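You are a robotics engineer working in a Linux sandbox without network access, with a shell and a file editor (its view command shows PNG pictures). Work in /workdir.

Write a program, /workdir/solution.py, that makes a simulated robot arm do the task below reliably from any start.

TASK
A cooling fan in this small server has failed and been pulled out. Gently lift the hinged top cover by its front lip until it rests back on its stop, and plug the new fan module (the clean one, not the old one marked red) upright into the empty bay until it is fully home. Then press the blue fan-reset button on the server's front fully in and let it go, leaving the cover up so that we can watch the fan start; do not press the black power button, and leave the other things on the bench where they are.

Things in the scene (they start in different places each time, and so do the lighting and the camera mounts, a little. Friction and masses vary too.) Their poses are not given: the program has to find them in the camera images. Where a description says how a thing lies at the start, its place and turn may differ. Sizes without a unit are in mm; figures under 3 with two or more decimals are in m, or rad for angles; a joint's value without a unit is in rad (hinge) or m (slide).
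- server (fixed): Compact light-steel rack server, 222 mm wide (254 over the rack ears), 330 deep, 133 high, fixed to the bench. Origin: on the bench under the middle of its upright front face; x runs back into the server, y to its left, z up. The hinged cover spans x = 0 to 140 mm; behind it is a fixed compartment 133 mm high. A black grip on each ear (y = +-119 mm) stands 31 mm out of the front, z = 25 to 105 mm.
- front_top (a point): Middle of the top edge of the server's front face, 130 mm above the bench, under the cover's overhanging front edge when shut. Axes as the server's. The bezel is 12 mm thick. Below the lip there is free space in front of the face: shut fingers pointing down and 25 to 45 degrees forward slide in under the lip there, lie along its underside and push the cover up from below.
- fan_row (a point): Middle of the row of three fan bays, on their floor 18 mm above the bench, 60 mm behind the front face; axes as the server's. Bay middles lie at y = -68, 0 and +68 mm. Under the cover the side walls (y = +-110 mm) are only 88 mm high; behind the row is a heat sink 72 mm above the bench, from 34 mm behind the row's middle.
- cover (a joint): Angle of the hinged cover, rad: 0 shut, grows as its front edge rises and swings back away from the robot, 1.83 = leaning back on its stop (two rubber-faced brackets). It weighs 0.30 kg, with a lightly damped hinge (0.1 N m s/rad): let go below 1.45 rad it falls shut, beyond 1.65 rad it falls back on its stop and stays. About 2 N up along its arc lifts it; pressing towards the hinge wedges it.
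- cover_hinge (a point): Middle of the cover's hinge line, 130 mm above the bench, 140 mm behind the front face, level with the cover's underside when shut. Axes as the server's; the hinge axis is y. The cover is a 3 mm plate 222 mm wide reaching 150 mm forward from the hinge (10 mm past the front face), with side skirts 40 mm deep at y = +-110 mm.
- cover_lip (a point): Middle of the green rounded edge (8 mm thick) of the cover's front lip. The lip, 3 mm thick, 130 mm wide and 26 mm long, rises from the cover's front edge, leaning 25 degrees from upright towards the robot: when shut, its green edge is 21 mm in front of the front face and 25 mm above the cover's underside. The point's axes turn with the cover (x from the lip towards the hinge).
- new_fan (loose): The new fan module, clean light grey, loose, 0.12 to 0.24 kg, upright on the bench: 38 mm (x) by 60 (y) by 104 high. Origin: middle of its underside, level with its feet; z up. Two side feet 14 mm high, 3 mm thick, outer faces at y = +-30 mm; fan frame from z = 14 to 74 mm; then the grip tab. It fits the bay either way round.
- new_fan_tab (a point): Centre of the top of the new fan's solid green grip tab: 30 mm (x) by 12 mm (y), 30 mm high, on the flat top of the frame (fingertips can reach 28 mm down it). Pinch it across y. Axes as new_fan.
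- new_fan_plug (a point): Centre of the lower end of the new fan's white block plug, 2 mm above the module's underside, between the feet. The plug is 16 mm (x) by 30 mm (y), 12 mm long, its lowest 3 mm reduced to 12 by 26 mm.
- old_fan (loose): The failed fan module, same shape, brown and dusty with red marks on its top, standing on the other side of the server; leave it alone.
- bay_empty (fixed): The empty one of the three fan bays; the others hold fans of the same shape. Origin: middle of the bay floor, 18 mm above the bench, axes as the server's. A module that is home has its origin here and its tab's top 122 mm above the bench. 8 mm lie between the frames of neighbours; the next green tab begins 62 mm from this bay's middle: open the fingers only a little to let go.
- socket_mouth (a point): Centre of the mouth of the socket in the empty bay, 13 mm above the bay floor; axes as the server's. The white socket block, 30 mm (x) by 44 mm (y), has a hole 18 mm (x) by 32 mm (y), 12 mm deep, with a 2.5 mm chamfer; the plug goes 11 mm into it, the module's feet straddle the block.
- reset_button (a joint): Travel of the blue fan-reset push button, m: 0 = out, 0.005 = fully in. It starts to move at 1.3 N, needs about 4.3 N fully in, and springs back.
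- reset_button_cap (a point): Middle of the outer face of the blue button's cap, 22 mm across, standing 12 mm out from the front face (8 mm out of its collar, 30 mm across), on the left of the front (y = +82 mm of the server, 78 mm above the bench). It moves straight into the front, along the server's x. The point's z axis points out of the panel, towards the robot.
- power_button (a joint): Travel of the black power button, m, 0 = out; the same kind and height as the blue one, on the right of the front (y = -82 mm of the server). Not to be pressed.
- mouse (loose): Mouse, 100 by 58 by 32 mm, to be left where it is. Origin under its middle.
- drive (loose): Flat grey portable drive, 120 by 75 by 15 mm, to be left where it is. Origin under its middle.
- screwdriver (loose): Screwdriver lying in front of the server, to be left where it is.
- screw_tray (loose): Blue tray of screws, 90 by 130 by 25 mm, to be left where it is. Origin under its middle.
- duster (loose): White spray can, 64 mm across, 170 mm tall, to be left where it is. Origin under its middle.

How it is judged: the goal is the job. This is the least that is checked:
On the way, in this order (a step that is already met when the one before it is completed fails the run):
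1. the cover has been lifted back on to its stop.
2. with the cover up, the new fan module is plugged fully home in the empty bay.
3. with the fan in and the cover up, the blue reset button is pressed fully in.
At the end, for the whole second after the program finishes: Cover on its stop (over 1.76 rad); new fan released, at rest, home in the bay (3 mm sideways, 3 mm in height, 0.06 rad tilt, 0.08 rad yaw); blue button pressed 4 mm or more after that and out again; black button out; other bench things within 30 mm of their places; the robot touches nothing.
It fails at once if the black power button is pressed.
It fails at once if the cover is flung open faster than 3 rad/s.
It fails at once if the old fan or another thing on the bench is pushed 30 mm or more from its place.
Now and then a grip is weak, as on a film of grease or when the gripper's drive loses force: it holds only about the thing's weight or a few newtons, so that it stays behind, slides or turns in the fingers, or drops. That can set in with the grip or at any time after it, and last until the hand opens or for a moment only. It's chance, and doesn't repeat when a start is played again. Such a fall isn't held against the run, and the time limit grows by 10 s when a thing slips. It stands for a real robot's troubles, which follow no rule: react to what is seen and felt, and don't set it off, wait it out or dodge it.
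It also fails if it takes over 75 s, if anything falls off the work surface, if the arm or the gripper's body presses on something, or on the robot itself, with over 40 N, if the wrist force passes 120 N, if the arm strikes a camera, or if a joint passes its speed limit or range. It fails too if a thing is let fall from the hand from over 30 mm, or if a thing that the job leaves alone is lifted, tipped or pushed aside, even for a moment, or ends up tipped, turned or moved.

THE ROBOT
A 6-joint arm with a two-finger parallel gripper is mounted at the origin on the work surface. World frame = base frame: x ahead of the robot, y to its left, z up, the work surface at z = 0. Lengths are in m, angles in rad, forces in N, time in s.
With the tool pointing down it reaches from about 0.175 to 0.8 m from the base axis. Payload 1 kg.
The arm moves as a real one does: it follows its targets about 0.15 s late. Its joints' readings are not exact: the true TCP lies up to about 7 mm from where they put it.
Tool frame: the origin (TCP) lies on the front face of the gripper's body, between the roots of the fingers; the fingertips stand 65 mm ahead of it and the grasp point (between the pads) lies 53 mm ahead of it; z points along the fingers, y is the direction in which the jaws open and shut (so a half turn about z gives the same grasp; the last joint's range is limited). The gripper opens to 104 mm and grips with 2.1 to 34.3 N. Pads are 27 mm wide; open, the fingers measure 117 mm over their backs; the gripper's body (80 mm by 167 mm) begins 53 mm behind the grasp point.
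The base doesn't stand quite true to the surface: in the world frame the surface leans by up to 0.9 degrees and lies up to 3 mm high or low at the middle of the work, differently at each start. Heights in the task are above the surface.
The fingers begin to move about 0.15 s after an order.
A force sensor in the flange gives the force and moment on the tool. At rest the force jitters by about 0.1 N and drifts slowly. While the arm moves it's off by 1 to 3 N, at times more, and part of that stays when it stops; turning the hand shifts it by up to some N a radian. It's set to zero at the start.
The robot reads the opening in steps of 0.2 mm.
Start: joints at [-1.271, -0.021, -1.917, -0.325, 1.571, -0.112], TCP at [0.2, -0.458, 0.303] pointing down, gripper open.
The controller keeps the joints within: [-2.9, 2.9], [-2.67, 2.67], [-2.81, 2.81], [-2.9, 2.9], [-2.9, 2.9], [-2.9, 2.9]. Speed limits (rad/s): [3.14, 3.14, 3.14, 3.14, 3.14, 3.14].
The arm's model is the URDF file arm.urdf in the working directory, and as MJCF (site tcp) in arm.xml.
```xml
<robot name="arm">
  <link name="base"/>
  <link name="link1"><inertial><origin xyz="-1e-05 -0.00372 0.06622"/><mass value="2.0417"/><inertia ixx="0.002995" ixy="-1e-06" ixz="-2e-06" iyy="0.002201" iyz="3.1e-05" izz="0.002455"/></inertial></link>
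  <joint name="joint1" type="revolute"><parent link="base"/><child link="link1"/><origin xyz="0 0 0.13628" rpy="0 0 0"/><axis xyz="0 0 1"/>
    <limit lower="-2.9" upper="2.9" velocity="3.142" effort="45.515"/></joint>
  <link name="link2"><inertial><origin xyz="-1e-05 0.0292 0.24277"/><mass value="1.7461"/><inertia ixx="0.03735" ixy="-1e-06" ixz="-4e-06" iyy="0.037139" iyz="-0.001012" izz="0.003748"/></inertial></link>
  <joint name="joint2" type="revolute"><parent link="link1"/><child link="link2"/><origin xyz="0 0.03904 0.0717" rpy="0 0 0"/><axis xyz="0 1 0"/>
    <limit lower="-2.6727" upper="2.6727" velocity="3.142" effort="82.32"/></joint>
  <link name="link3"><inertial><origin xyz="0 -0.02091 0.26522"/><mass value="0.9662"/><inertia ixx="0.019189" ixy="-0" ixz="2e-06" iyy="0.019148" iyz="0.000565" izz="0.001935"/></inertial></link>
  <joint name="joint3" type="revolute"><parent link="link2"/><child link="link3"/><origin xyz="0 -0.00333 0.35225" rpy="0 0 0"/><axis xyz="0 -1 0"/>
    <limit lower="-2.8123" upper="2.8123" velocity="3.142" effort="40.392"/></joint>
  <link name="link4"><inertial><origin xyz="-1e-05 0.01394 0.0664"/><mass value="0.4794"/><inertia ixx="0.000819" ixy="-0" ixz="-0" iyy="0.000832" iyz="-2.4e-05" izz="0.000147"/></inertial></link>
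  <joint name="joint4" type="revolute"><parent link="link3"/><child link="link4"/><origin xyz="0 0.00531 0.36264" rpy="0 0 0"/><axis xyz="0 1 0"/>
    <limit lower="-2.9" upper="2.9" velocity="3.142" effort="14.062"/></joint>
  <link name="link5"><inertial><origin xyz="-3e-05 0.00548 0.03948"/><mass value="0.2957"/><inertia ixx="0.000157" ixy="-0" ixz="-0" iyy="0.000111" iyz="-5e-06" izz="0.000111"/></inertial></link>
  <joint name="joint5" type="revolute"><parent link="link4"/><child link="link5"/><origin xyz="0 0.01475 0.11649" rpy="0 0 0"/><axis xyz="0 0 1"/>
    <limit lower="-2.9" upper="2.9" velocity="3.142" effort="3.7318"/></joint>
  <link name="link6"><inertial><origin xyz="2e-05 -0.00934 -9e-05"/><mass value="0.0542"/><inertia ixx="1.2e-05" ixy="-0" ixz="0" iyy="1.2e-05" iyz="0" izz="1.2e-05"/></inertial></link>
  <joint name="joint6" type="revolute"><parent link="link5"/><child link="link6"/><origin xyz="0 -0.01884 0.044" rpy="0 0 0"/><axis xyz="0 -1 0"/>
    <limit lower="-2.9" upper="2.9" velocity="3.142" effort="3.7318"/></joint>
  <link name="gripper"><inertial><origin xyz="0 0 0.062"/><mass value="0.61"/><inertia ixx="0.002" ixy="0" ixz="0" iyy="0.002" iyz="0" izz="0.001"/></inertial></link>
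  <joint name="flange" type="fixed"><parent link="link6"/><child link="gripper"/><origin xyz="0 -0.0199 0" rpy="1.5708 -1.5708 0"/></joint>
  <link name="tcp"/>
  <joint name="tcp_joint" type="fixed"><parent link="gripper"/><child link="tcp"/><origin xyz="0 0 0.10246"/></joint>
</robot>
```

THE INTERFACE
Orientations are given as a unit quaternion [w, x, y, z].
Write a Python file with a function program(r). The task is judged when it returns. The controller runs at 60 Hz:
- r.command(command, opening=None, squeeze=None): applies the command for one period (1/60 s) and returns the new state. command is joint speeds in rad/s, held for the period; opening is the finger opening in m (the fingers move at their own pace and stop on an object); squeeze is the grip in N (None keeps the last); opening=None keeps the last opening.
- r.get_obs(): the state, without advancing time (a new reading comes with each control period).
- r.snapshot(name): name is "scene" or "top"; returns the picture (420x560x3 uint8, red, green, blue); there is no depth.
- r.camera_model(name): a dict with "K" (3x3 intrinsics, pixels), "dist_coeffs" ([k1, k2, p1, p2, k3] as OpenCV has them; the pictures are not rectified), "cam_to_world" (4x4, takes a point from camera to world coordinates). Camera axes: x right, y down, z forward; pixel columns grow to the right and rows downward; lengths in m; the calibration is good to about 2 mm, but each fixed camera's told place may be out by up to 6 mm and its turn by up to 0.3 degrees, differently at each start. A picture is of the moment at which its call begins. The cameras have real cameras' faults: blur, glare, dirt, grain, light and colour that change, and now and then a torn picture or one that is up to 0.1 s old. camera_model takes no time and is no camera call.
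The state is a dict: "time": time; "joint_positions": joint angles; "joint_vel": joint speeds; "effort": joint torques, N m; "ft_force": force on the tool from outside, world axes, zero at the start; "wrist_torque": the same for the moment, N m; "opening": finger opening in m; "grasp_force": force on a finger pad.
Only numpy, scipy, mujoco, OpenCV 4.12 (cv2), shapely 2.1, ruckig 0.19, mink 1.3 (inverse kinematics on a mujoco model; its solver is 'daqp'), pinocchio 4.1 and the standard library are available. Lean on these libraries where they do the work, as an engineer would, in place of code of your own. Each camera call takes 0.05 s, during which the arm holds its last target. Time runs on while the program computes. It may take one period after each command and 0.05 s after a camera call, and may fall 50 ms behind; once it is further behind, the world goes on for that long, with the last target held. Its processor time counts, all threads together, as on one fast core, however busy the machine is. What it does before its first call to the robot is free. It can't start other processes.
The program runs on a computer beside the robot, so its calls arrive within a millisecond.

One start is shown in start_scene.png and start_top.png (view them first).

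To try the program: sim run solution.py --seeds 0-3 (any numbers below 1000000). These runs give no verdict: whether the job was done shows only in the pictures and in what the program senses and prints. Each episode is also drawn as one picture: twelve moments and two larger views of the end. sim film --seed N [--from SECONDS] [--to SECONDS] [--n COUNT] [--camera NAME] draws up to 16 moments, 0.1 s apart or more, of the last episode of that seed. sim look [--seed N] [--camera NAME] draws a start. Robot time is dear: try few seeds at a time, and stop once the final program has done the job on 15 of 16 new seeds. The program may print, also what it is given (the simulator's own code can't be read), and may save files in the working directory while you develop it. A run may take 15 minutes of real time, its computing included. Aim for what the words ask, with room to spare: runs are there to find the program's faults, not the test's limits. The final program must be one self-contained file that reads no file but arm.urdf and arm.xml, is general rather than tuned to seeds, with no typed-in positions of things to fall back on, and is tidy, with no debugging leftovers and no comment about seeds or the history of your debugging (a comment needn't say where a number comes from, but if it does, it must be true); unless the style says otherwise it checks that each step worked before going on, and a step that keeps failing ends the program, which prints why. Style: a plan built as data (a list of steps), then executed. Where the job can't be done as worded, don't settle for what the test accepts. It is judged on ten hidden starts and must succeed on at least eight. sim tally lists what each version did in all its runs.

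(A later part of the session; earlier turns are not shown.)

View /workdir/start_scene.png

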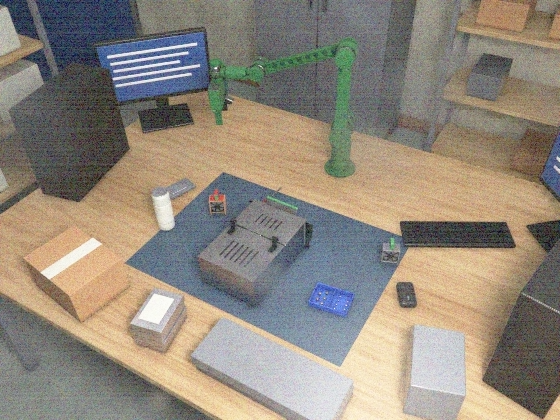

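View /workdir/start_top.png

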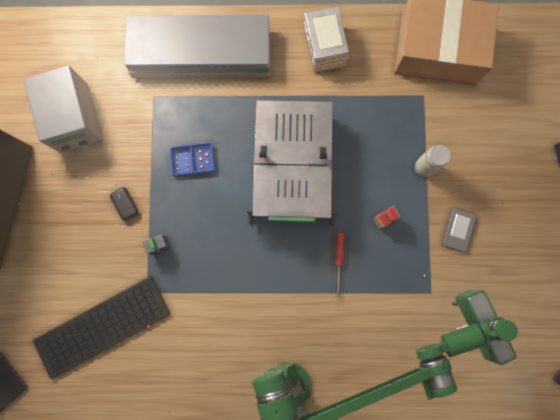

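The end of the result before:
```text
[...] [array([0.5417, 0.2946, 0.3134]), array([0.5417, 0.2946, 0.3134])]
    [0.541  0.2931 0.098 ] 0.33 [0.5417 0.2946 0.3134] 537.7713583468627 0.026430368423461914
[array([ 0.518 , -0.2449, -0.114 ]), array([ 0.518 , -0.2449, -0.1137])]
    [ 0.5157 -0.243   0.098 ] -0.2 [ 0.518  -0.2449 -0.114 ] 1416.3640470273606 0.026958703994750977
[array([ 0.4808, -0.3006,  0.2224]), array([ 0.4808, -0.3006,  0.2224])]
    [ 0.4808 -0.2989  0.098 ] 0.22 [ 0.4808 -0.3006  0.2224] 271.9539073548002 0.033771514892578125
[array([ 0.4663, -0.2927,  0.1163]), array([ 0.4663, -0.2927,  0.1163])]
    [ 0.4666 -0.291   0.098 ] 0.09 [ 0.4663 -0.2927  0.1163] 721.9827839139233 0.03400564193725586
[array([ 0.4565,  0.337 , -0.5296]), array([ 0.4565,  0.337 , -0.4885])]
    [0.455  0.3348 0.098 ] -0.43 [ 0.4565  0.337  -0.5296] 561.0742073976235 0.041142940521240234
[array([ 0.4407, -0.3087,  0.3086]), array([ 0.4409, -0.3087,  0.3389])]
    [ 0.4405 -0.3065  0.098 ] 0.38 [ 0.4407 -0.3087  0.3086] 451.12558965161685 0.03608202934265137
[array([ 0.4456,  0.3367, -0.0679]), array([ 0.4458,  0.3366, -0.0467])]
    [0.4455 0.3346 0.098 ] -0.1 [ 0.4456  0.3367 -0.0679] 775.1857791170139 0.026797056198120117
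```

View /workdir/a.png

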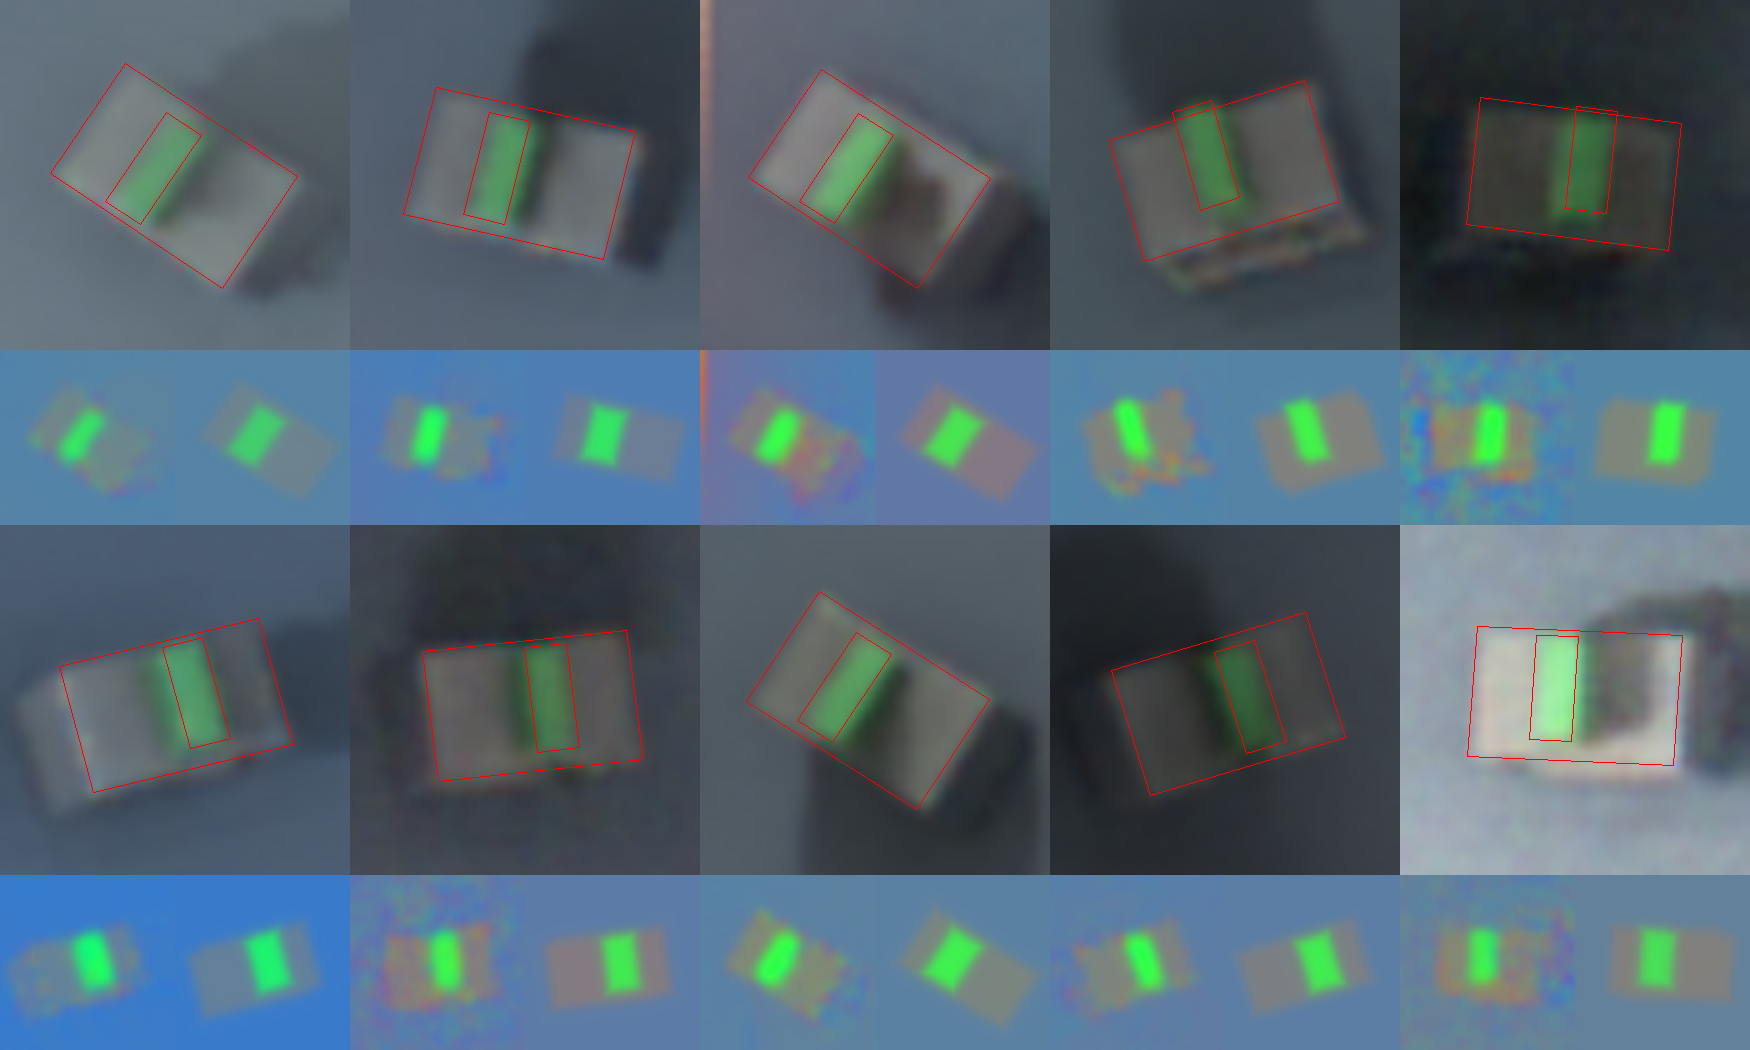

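```bash
cd /workdir; cat > dev/arm.py <<'E'
import mujoco, mink, ruckig, pickle
DT=1/60
TIP=0.065
def tool_rotation(yaw,tilt):
    c,s=np.cos(tilt),np.sin(tilt)
    return rot_z(yaw)@np.array([[c,0,s],[0,-1,0],[s,0,-c]])
class Arm:
    def __init__(self):
        self.model=mujoco.MjModel.from_xml_path('arm.xml')
        self.target=mink.Configuration(self.model)
        self.data=mujoco.MjData(self.model)
        self.task=mink.FrameTask('tcp','site',1.0,0.3,lm_damping=1e-6)
        self.limits=[mink.ConfigurationLimit(self.model,min_distance_from_limits=0.03),mink.VelocityLimit(self.model,{f'joint{i}':2.4 for i in range(1,7)})]
        self.otg=ruckig.Ruckig(5,DT);self.log=[];self.tag=''
    def connect(self,r):
        self.r=r;self.obs=r.get_obs();self.target.update(np.array(self.obs['joint_positions']))
        p,R=self.fk();self.pose=np.r_[p,np.arctan2(R[1,0],R[0,0]),0];self.vel=np.zeros(5);self.acc=np.zeros(5)
        self.opening=self.squeeze=None
    def fk(self):
        self.data.qpos[:]=self.obs['joint_positions'];mujoco.mj_kinematics(self.model,self.data)
        R=self.data.site_xmat[0].reshape(3,3).copy()
        return self.data.site_xpos[0]+TIP*R[:,2],R
    def step(self,pose=None):
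        if pose is not None:self.pose=np.array(pose)
        R=tool_rotation(*self.pose[3:])
        self.task.set_target(mink.SE3.from_rotation_and_translation(mink.SO3.from_matrix(R),self.pose[:3]-TIP*R[:,2]))
        v=mink.solve_ik(self.target,[self.task],DT,'daqp',damping=1e-8,limits=self.limits)
        self.target.integrate_inplace(v,DT)
        self.obs=o=self.r.command(v,opening=self.opening,squeeze=self.squeeze)
        self.log.append((self.tag,o['time'],*self.pose,*self.fk()[0],*o['ft_force'],*o['wrist_torque'],o['opening'],o['grasp_force'],*(self.target.q-o['joint_positions'])))
    def wait(self,t):
        self.vel[:]=0;self.acc[:]=0;F=[]
        for _ in range(round(t/DT)):self.step();F.append(self.obs['ft_force'])
        return np.mean(F[-6:],0)
    def move(self,goal,speed=.4,blend=0,until=None):
        i=ruckig.InputParameter(5);o=ruckig.OutputParameter(5)
        i.current_position,i.current_velocity,i.current_acceleration=self.pose,self.vel,self.acc
        i.target_position=goal;i.max_velocity=[speed]*3+[1.5,1.0];i.max_acceleration=[1.]*3+[4,3];i.max_jerk=[8.]*3+[30,20]
        i.synchronization=ruckig.Synchronization.Phase
        while True:
            res=self.otg.update(i,o);o.pass_to_input(i)
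            self.vel,self.acc=np.array(o.new_velocity),np.array(o.new_acceleration)
            self.step(o.new_position)
            if until and until():self.vel[:]=0;self.acc[:]=0;return True
            if res!=ruckig.Result.Working or np.linalg.norm(self.pose[:3]-goal[:3])<blend:return False
    def touch(self,d,dist,speed=.02,force=5):
        f0=self.wait(.35)
        hit=self.move(self.pose+np.r_[d*dist,0,0],speed,until=lambda:(f0-self.obs['ft_force'])@d>force)
        p=self.fk()[0]
        self.move(np.r_[p-.004*d,self.pose[3:]],.05)
        return p if hit else None
E
cat > dev/e1_main.py <<'E'
arm=Arm()
def program(r):
    np.set_printoptions(precision=4,suppress=True)
    arm.connect(r);a=arm
    v=View(r.camera_model('top'),np.median([r.snapshot('top') for _ in range(3)],0))
    x=find_server(v)[0][1];R=rot_z(x[2]);o=np.array([x[0],x[1],0]);print(x)
    P=lambda X,Y,Z,t=0:np.r_[o+R@[X,Y,Z],x[2],t]
    L=lambda p:(p-o)@R
    a.opening=0;a.squeeze=20;pics={}
    a.move(P(.06,-.08,.24),blend=.05);a.move(P(.06,-.08,.155))
    a.tag='z';p=L(a.touch(-R[:,2],.05));print('z',p);o[2]+=p[2]-.133
    for s in(-1,1):
        a.tag='';a.move(P(.06,s*.1,.15),blend=.02);a.move(P(.06,s*.145,.15),blend=.01);a.move(P(.06,s*.145,.12))
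        a.tag='y%d'%s;p=L(a.touch(-s*R[:,1],.05));print('y',p);a.tag=''
        a.move(a.pose+[0,0,.04,0,0])
    a.move(P(.36,0,.16)) if o[0]<.0 else None
    a.move(P(.0,0,.19),blend=.02);a.move(P(-.065,0,.19),blend=.02);a.move(P(-.065,0,.148))
    a.tag='lip';p=L(a.touch(R[:,0],.05));print('lip',p);a.tag=''
    t=np.pi/4;c=.0135*np.cos(t)
    a.move(P(-.06,0,.13,t),blend=.01);a.move(P(-.025-c,0,.112-c,t))
    a.tag='x';p=L(a.touch(R[:,0],.05));print('x',p,p[0]+c);o+=R[:,0]*(p[0]+c)
    def C(th):
        d=np.interp(th,[.05,.4],[.009,.018]);b=max(th,np.pi/2-t)
        return P(.14-.15*np.cos(th)+d*np.cos(b)-c,0,.13+.15*np.sin(th)-d*np.sin(b)-c,t)
    a.tag='cover';a.move(C(-.04),.05);a.wait(.3)
    n=270
    for k in range(n+1):
        s=k/n;a.step(C(-.04+1.79*(s-np.sin(2*np.pi*s)/2/np.pi*.8)))
        if k%45==0:pics['c%d'%k]=r.snapshot('scene')
    a.wait(.5);a.tag=''
    a.move(P(.05,0,.30,t),blend=.03);a.move(np.r_[.42,.3,.25,0,0]);a.wait(.3)
    for n in('top','scene'):pics[n]=np.median([r.snapshot(n) for _ in range(5)],0)
    pickle.dump((a.log,pics,x,{n:r.camera_model(n) for n in('top','scene')}),open('/workdir/data/e1_%d.pkl'%(x[0]*1e4),'wb'))
E
cat > dev/plot.py <<'E'
import numpy as np,cv2
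def plot(t,rows,tags=None,W=1800,H=260):
    out=[]
    for name,Y in rows:
        Y=np.array(Y).reshape(len(t),-1);im=np.full((H,W,3),255,'u1');lo,hi=Y.min(),Y.max()+1e-9
        X=((t-t[0])/(t[-1]-t[0])*(W-70)+60)
        for v in np.linspace(lo,hi,5):
            y=int(H-15-(v-lo)/(hi-lo)*(H-35));cv2.line(im,(60,y),(W,y),(225,)*3);cv2.putText(im,'%.3g'%v,(0,y),0,.45,(0,0,0))
        for s in range(int(t[0])+1,int(t[-1])+1):
            x=int(np.interp(s,t,X));cv2.line(im,(x,0),(x,H),(235,)*3);cv2.putText(im,str(s),(x,H-2),0,.35,(0,0,0))
        if tags is not None:
            for i in range(1,len(t)):
                if tags[i]!=tags[i-1]:cv2.line(im,(int(X[i]),0),(int(X[i]),H),(150,)*3);cv2.putText(im,tags[i][:9],(int(X[i]),26),0,.4,(0,0,0))
        for y,c in zip(Y.T,[(0,0,255),(0,160,0),(255,0,0),(0,0,0),(200,0,200),(200,200,0)]):
            cv2.polylines(im,[np.c_[X,H-15-(y-lo)/(hi-lo)*(H-35)].astype(np.int32)],False,c)
        cv2.putText(im,name,(70,12),0,.5,(0,0,0));out.append(im)
    return np.vstack(out)
E
(sed '/^if __name__/,$d' dev/vis.py; sed '/^if __name__/,$d' dev/vis2.py | tail -n +3; cat dev/arm.py dev/e1_main.py) > dev/e1.py; time sim run dev/e1.py --seeds 0-1; ls data pics
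```

```text
seed 0: ran (29.21 s, 0.07 s of it while the program computed)
  peaks (forces smoothed over 0.04 s; joint_speed as a share of its limit): {'wrist_N': 21.15, 'joint_speed': 0.71}
  printed:
    [ 0.5463  0.0124 -0.1181]
    z [ 0.0627 -0.0819  0.1378]
    y [ 0.0622 -0.1235  0.1235]
    y [0.063  0.1132 0.1236]
    lip [-0.041  -0.0012  0.1509]
    x [-0.0119 -0.0013  0.1057] -0.0023426995591564054
seed 1: ran (30.41 s, 0.06 s of it while the program computed)
  peaks (forces smoothed over 0.04 s; joint_speed as a share of its limit): {'wrist_N': 22.82, 'joint_speed': 0.76}
  printed:
    [0.487  0.0983 0.1071]
    z [ 0.0629 -0.079   0.1353]
    y [ 0.0628 -0.1328  0.1231]
    y [0.0622 0.1039 0.1235]
    lip [-0.0317  0.0013  0.1509]
    x [-0.0031  0.001   0.1055] 0.00642748434723568
seed 0 drawn, picture: /workdir/pics/film_12_0.png
seed 1 drawn, picture: /workdir/pics/film_12_1.png
2 run
data:
e1_4869.pkl
e1_5463.pkl
g0_310356.pkl
g1_312688.pkl
g2_292584.pkl
g3_307897.pkl
g4_299549.pkl
g4_302835.pkl
g6_346917.pkl
g7_277898.pkl
g8_332869.pkl
g9_319281.pkl

pics:
film_12_0.png
film_12_1.png
look_1.png

real	0m37.445s
user	0m0.036s
sys	0m0.007s
```

```bash
cd /workdir; cat > dev/p1.py <<'E'
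import sys;sys.path.insert(0,'dev')
from plot import *;import pickle
log,pics,x,cam=pickle.load(open('data/e1_5463.pkl','rb'))
tags=[l[0] for l in log];A=np.array([l[1:] for l in log]);t=A[:,0]
cv2.imwrite('a.png',plot(t,[('pose-fk mm',np.clip(1e3*(A[:,1:4]-A[:,6:9]),-8,8)),('F',np.clip(A[:,9:12],-10,10)),('M',np.clip(A[:,12:15],-1,1)),('dq',np.clip(A[:,17:],-.01,.01)),('open',A[:,15]),('g',A[:,16])],tags))
np.set_printoptions(precision=2,suppress=True,linewidth=200)
for tg in('z','y-1','x'):
    i=np.nonzero(np.array(tags)==tg)[0];k=i[np.argmax(np.linalg.norm(A[i,9:12],axis=1))];print(tg);print(np.c_[A[k-16:k+12,1:4]*1e3,A[k-16:k+12,6:9]*1e3,A[k-16:k+12,9:12]])
z=lambda a,s:cv2.resize(a.astype('u1'),None,fx=s,fy=s,interpolation=cv2.INTER_CUBIC)[...,::-1]
p2=pickle.load(open('data/e1_4869.pkl','rb'))[1]
cv2.imwrite('b.png',np.vstack([np.hstack([z(pics['top'][120:240,220:340],7),z(p2['top'][130:250,190:310],7)]),np.hstack([z(p2['c%d'%k][130:250,240:360],7) for k in(0,180)])]))
E
python dev/p1.py
```

View /workdir/a.png

View /workdir/b.png

View /workdir/pics/film_12_0.png

```text
z
[[596.48 -74.11 133.   598.85 -76.27 139.35  -7.91  -2.28  -0.12]
 [596.48 -74.11 132.67 598.84 -76.27 139.01  -8.19  -2.43  -0.79]
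 [596.48 -74.11 132.33 598.85 -76.26 138.68  -7.99  -2.93  -0.99]
 [596.48 -74.11 132.   598.85 -76.28 138.36  -7.88  -3.06  -1.1 ]
 [596.48 -74.11 131.67 598.85 -76.27 138.02  -7.88  -2.47  -0.7 ]
 [596.48 -74.11 131.33 598.92 -76.29 137.84 -11.    -2.01   4.93]
 [596.48 -74.11 131.34 599.05 -76.3  137.91 -10.25  -1.77   2.54]
 [596.49 -74.12 131.38 599.13 -76.31 137.82 -12.39  -1.5    5.84]
 [596.52 -74.15 131.5  599.16 -76.32 137.82 -13.84  -1.07   6.07]
 [596.57 -74.19 131.73 599.18 -76.33 137.78 -15.23  -0.74   8.04]
 [596.66 -74.27 132.1  599.19 -76.33 137.78 -15.92  -0.61   8.03]
 [596.78 -74.38 132.64 599.19 -76.33 137.78 -16.56  -0.66   8.96]
 [596.94 -74.52 133.31 599.19 -76.34 137.77 -16.93  -0.82   9.24]
 [597.11 -74.68 134.07 599.19 -76.34 137.77 -17.03  -0.59   9.2 ]
 [597.3  -74.84 134.88 599.2  -76.33 137.77 -16.9   -0.5    9.43]
 [597.49 -75.02 135.71 599.19 -76.33 137.76 -17.14  -0.74   9.33]
 [597.69 -75.19 136.55 599.2  -76.33 137.77 -17.14  -0.62   9.4 ]
 [597.88 -75.36 137.38 599.19 -76.33 137.77 -16.48  -0.83   9.17]
 [598.07 -75.53 138.21 599.17 -76.33 137.77 -15.25  -1.06   8.47]
 [598.26 -75.7  139.03 599.15 -76.33 137.81 -13.99  -1.3    6.74]
 [598.44 -75.86 139.8  599.13 -76.33 137.83 -12.51  -0.91   4.82]
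 [598.6  -76.   140.47 599.11 -76.33 137.87 -11.31  -0.94   2.82]
 [598.73 -76.12 141.03 599.08 -76.34 137.92  -9.45  -1.19   1.16]
 [598.82 -76.2  141.42 599.06 -76.52 138.02  -7.75  -1.72  -0.67]
 [598.88 -76.25 141.66 598.96 -76.85 138.15  -8.34  -2.04  -0.12]
 [598.9  -76.27 141.79 598.98 -77.12 138.36  -8.42  -1.69  -0.29]
 [598.92 -76.28 141.84 599.05 -77.34 138.64  -8.27  -1.33  -0.21]
 [598.92 -76.29 141.84 599.17 -77.52 139.    -8.12  -1.67  -0.11]]
y-1
[[ 592.1  -110.99  124.84  593.65 -117.71  128.3    -8.47   -3.69   -0.69]
 [ 592.14 -110.66  124.84  593.65 -117.71  128.3    -8.48   -3.16   -0.63]
 [ 592.18 -110.32  124.84  593.63 -117.72  128.29   -8.2    -2.74   -0.83]
 [ 592.22 -109.99  124.84  593.63 -117.72  128.29   -8.19   -2.42   -0.73]
 [ 592.26 -109.66  124.84  593.61 -117.74  128.29   -7.85   -2.52   -0.73]
 [ 592.3  -109.32  124.84  593.53 -117.86  128.28   -8.6    -3.09   -0.49]
 [ 592.34 -108.99  124.84  593.52 -117.71  128.29   -7.95   -4.22   -0.18]
 [ 592.38 -108.66  124.84  593.54 -117.62  128.32   -7.8    -4.73    0.08]
 [ 592.42 -108.32  124.84  593.52 -117.63  128.31   -7.9    -5.45   -0.46]
 [ 592.46 -107.99  124.84  593.52 -117.62  128.33   -7.35   -5.76   -0.59]
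 [ 592.5  -107.66  124.84  593.53 -117.61  128.35   -7.74   -6.75   -0.58]
 [ 592.54 -107.32  124.84  593.53 -117.6   128.36   -7.8    -7.59   -1.06]
 [ 592.54 -107.33  124.85  593.51 -117.59  128.36   -7.6    -7.98   -1.32]
 [ 592.54 -107.37  124.86  593.51 -117.58  128.37   -7.5    -8.54   -1.73]
 [ 592.54 -107.49  124.89  593.51 -117.58  128.37   -7.35   -9.37   -2.03]
 [ 592.55 -107.72  124.94  593.5  -117.58  128.37   -6.99  -10.16   -2.25]
 [ 592.56 -108.1   125.03  593.5  -117.58  128.38   -7.15  -10.2    -2.  ]
 [ 592.58 -108.63  125.17  593.51 -117.58  128.39   -7.26  -10.07   -2.13]
 [ 592.61 -109.3   125.33  593.5  -117.58  128.4    -6.93  -10.1    -2.34]
 [ 592.64 -110.06  125.52  593.5  -117.58  128.39   -7.22   -9.8    -2.11]
 [ 592.66 -110.87  125.72  593.5  -117.58  128.39   -7.19  -10.01   -2.11]
 [ 592.69 -111.7   125.92  593.5  -117.59  128.39   -7.34   -9.97   -2.16]
 [ 592.73 -112.54  126.13  593.5  -117.58  128.4    -7.31   -9.99   -2.15]
 [ 592.76 -113.37  126.33  593.5  -117.59  128.39   -7.07   -9.44   -1.76]
 [ 592.79 -114.2   126.54  593.5  -117.59  128.39   -7.     -8.83   -1.82]
 [ 592.82 -115.04  126.75  593.49 -117.6   128.37   -6.38   -7.9    -1.91]
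 [ 592.85 -115.87  126.95  593.48 -117.61  128.37   -6.34   -7.37   -1.96]
 [ 592.88 -116.7   127.16  593.47 -117.6   128.37   -5.7    -6.76   -2.48]]
x
[[533.69  13.9  107.3  532.55  12.71 110.62  -5.07  -2.95  -4.74]
 [534.02  13.86 107.3  532.88  12.67 110.63  -5.27  -3.15  -5.06]
 [534.35  13.82 107.3  533.21  12.63 110.63  -5.58  -3.56  -4.77]
 [534.69  13.78 107.3  533.54  12.58 110.63  -5.28  -3.41  -4.83]
 [535.02  13.74 107.3  533.88  12.54 110.63  -5.11  -2.93  -4.61]
 [535.35  13.71 107.3  534.18  12.51 110.61  -6.39  -3.09  -4.34]
 [535.69  13.67 107.3  534.3   12.49 110.56  -9.8   -2.79  -3.65]
 [536.02  13.63 107.3  534.36  12.49 110.52 -11.44  -2.42  -2.84]
 [536.01  13.63 107.3  534.45  12.49 110.49 -13.2   -1.93  -1.73]
 [535.97  13.62 107.33 534.51  12.51 110.48 -15.3   -1.36  -0.7 ]
 [535.85  13.61 107.39 534.57  12.53 110.46 -16.83  -1.48  -0.51]
 [535.62  13.58 107.52 534.61  12.5  110.45 -18.07  -1.45   0.05]
 [535.25  13.54 107.74 534.63  12.5  110.43 -19.14  -0.96   0.58]
 [534.75  13.48 108.02 534.64  12.51 110.42 -20.25  -1.04   0.96]
 [534.16  13.41 108.36 534.65  12.51 110.42 -20.19  -0.96   1.17]
 [533.52  13.33 108.73 534.65  12.51 110.41 -20.21  -0.6    1.34]
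 [532.85  13.25 109.11 534.65  12.51 110.4  -20.37  -0.51   1.74]
 [532.21  13.17 109.48 534.65  12.5  110.41 -20.3   -0.68   1.5 ]
 [531.62  13.11 109.81 534.65  12.51 110.42 -20.21  -0.84   0.84]
 [531.13  13.05 110.09 534.58  12.51 110.45 -18.61  -1.02  -0.12]
 [530.77  13.   110.3  534.5   12.52 110.48 -16.36  -1.34  -1.16]
 [530.55  12.98 110.43 534.4   12.53 110.51 -13.69  -1.74  -2.41]
 [530.44  12.96 110.49 534.29  12.53 110.57 -11.57  -1.97  -3.83]
 [530.4   12.96 110.51 534.17  12.52 110.64  -9.15  -2.17  -5.15]
 [530.39  12.96 110.52 534.04  12.5  110.71  -7.6   -2.46  -6.14]
 [530.39  12.96 110.52 533.94  12.39 110.88  -6.11  -1.91  -6.21]
 [530.4   12.98 110.57 533.85  12.1  111.3   -5.73  -3.34  -5.51]
 [530.43  13.05 110.68 533.8   11.94 111.72  -5.15  -2.61  -4.33]]
```

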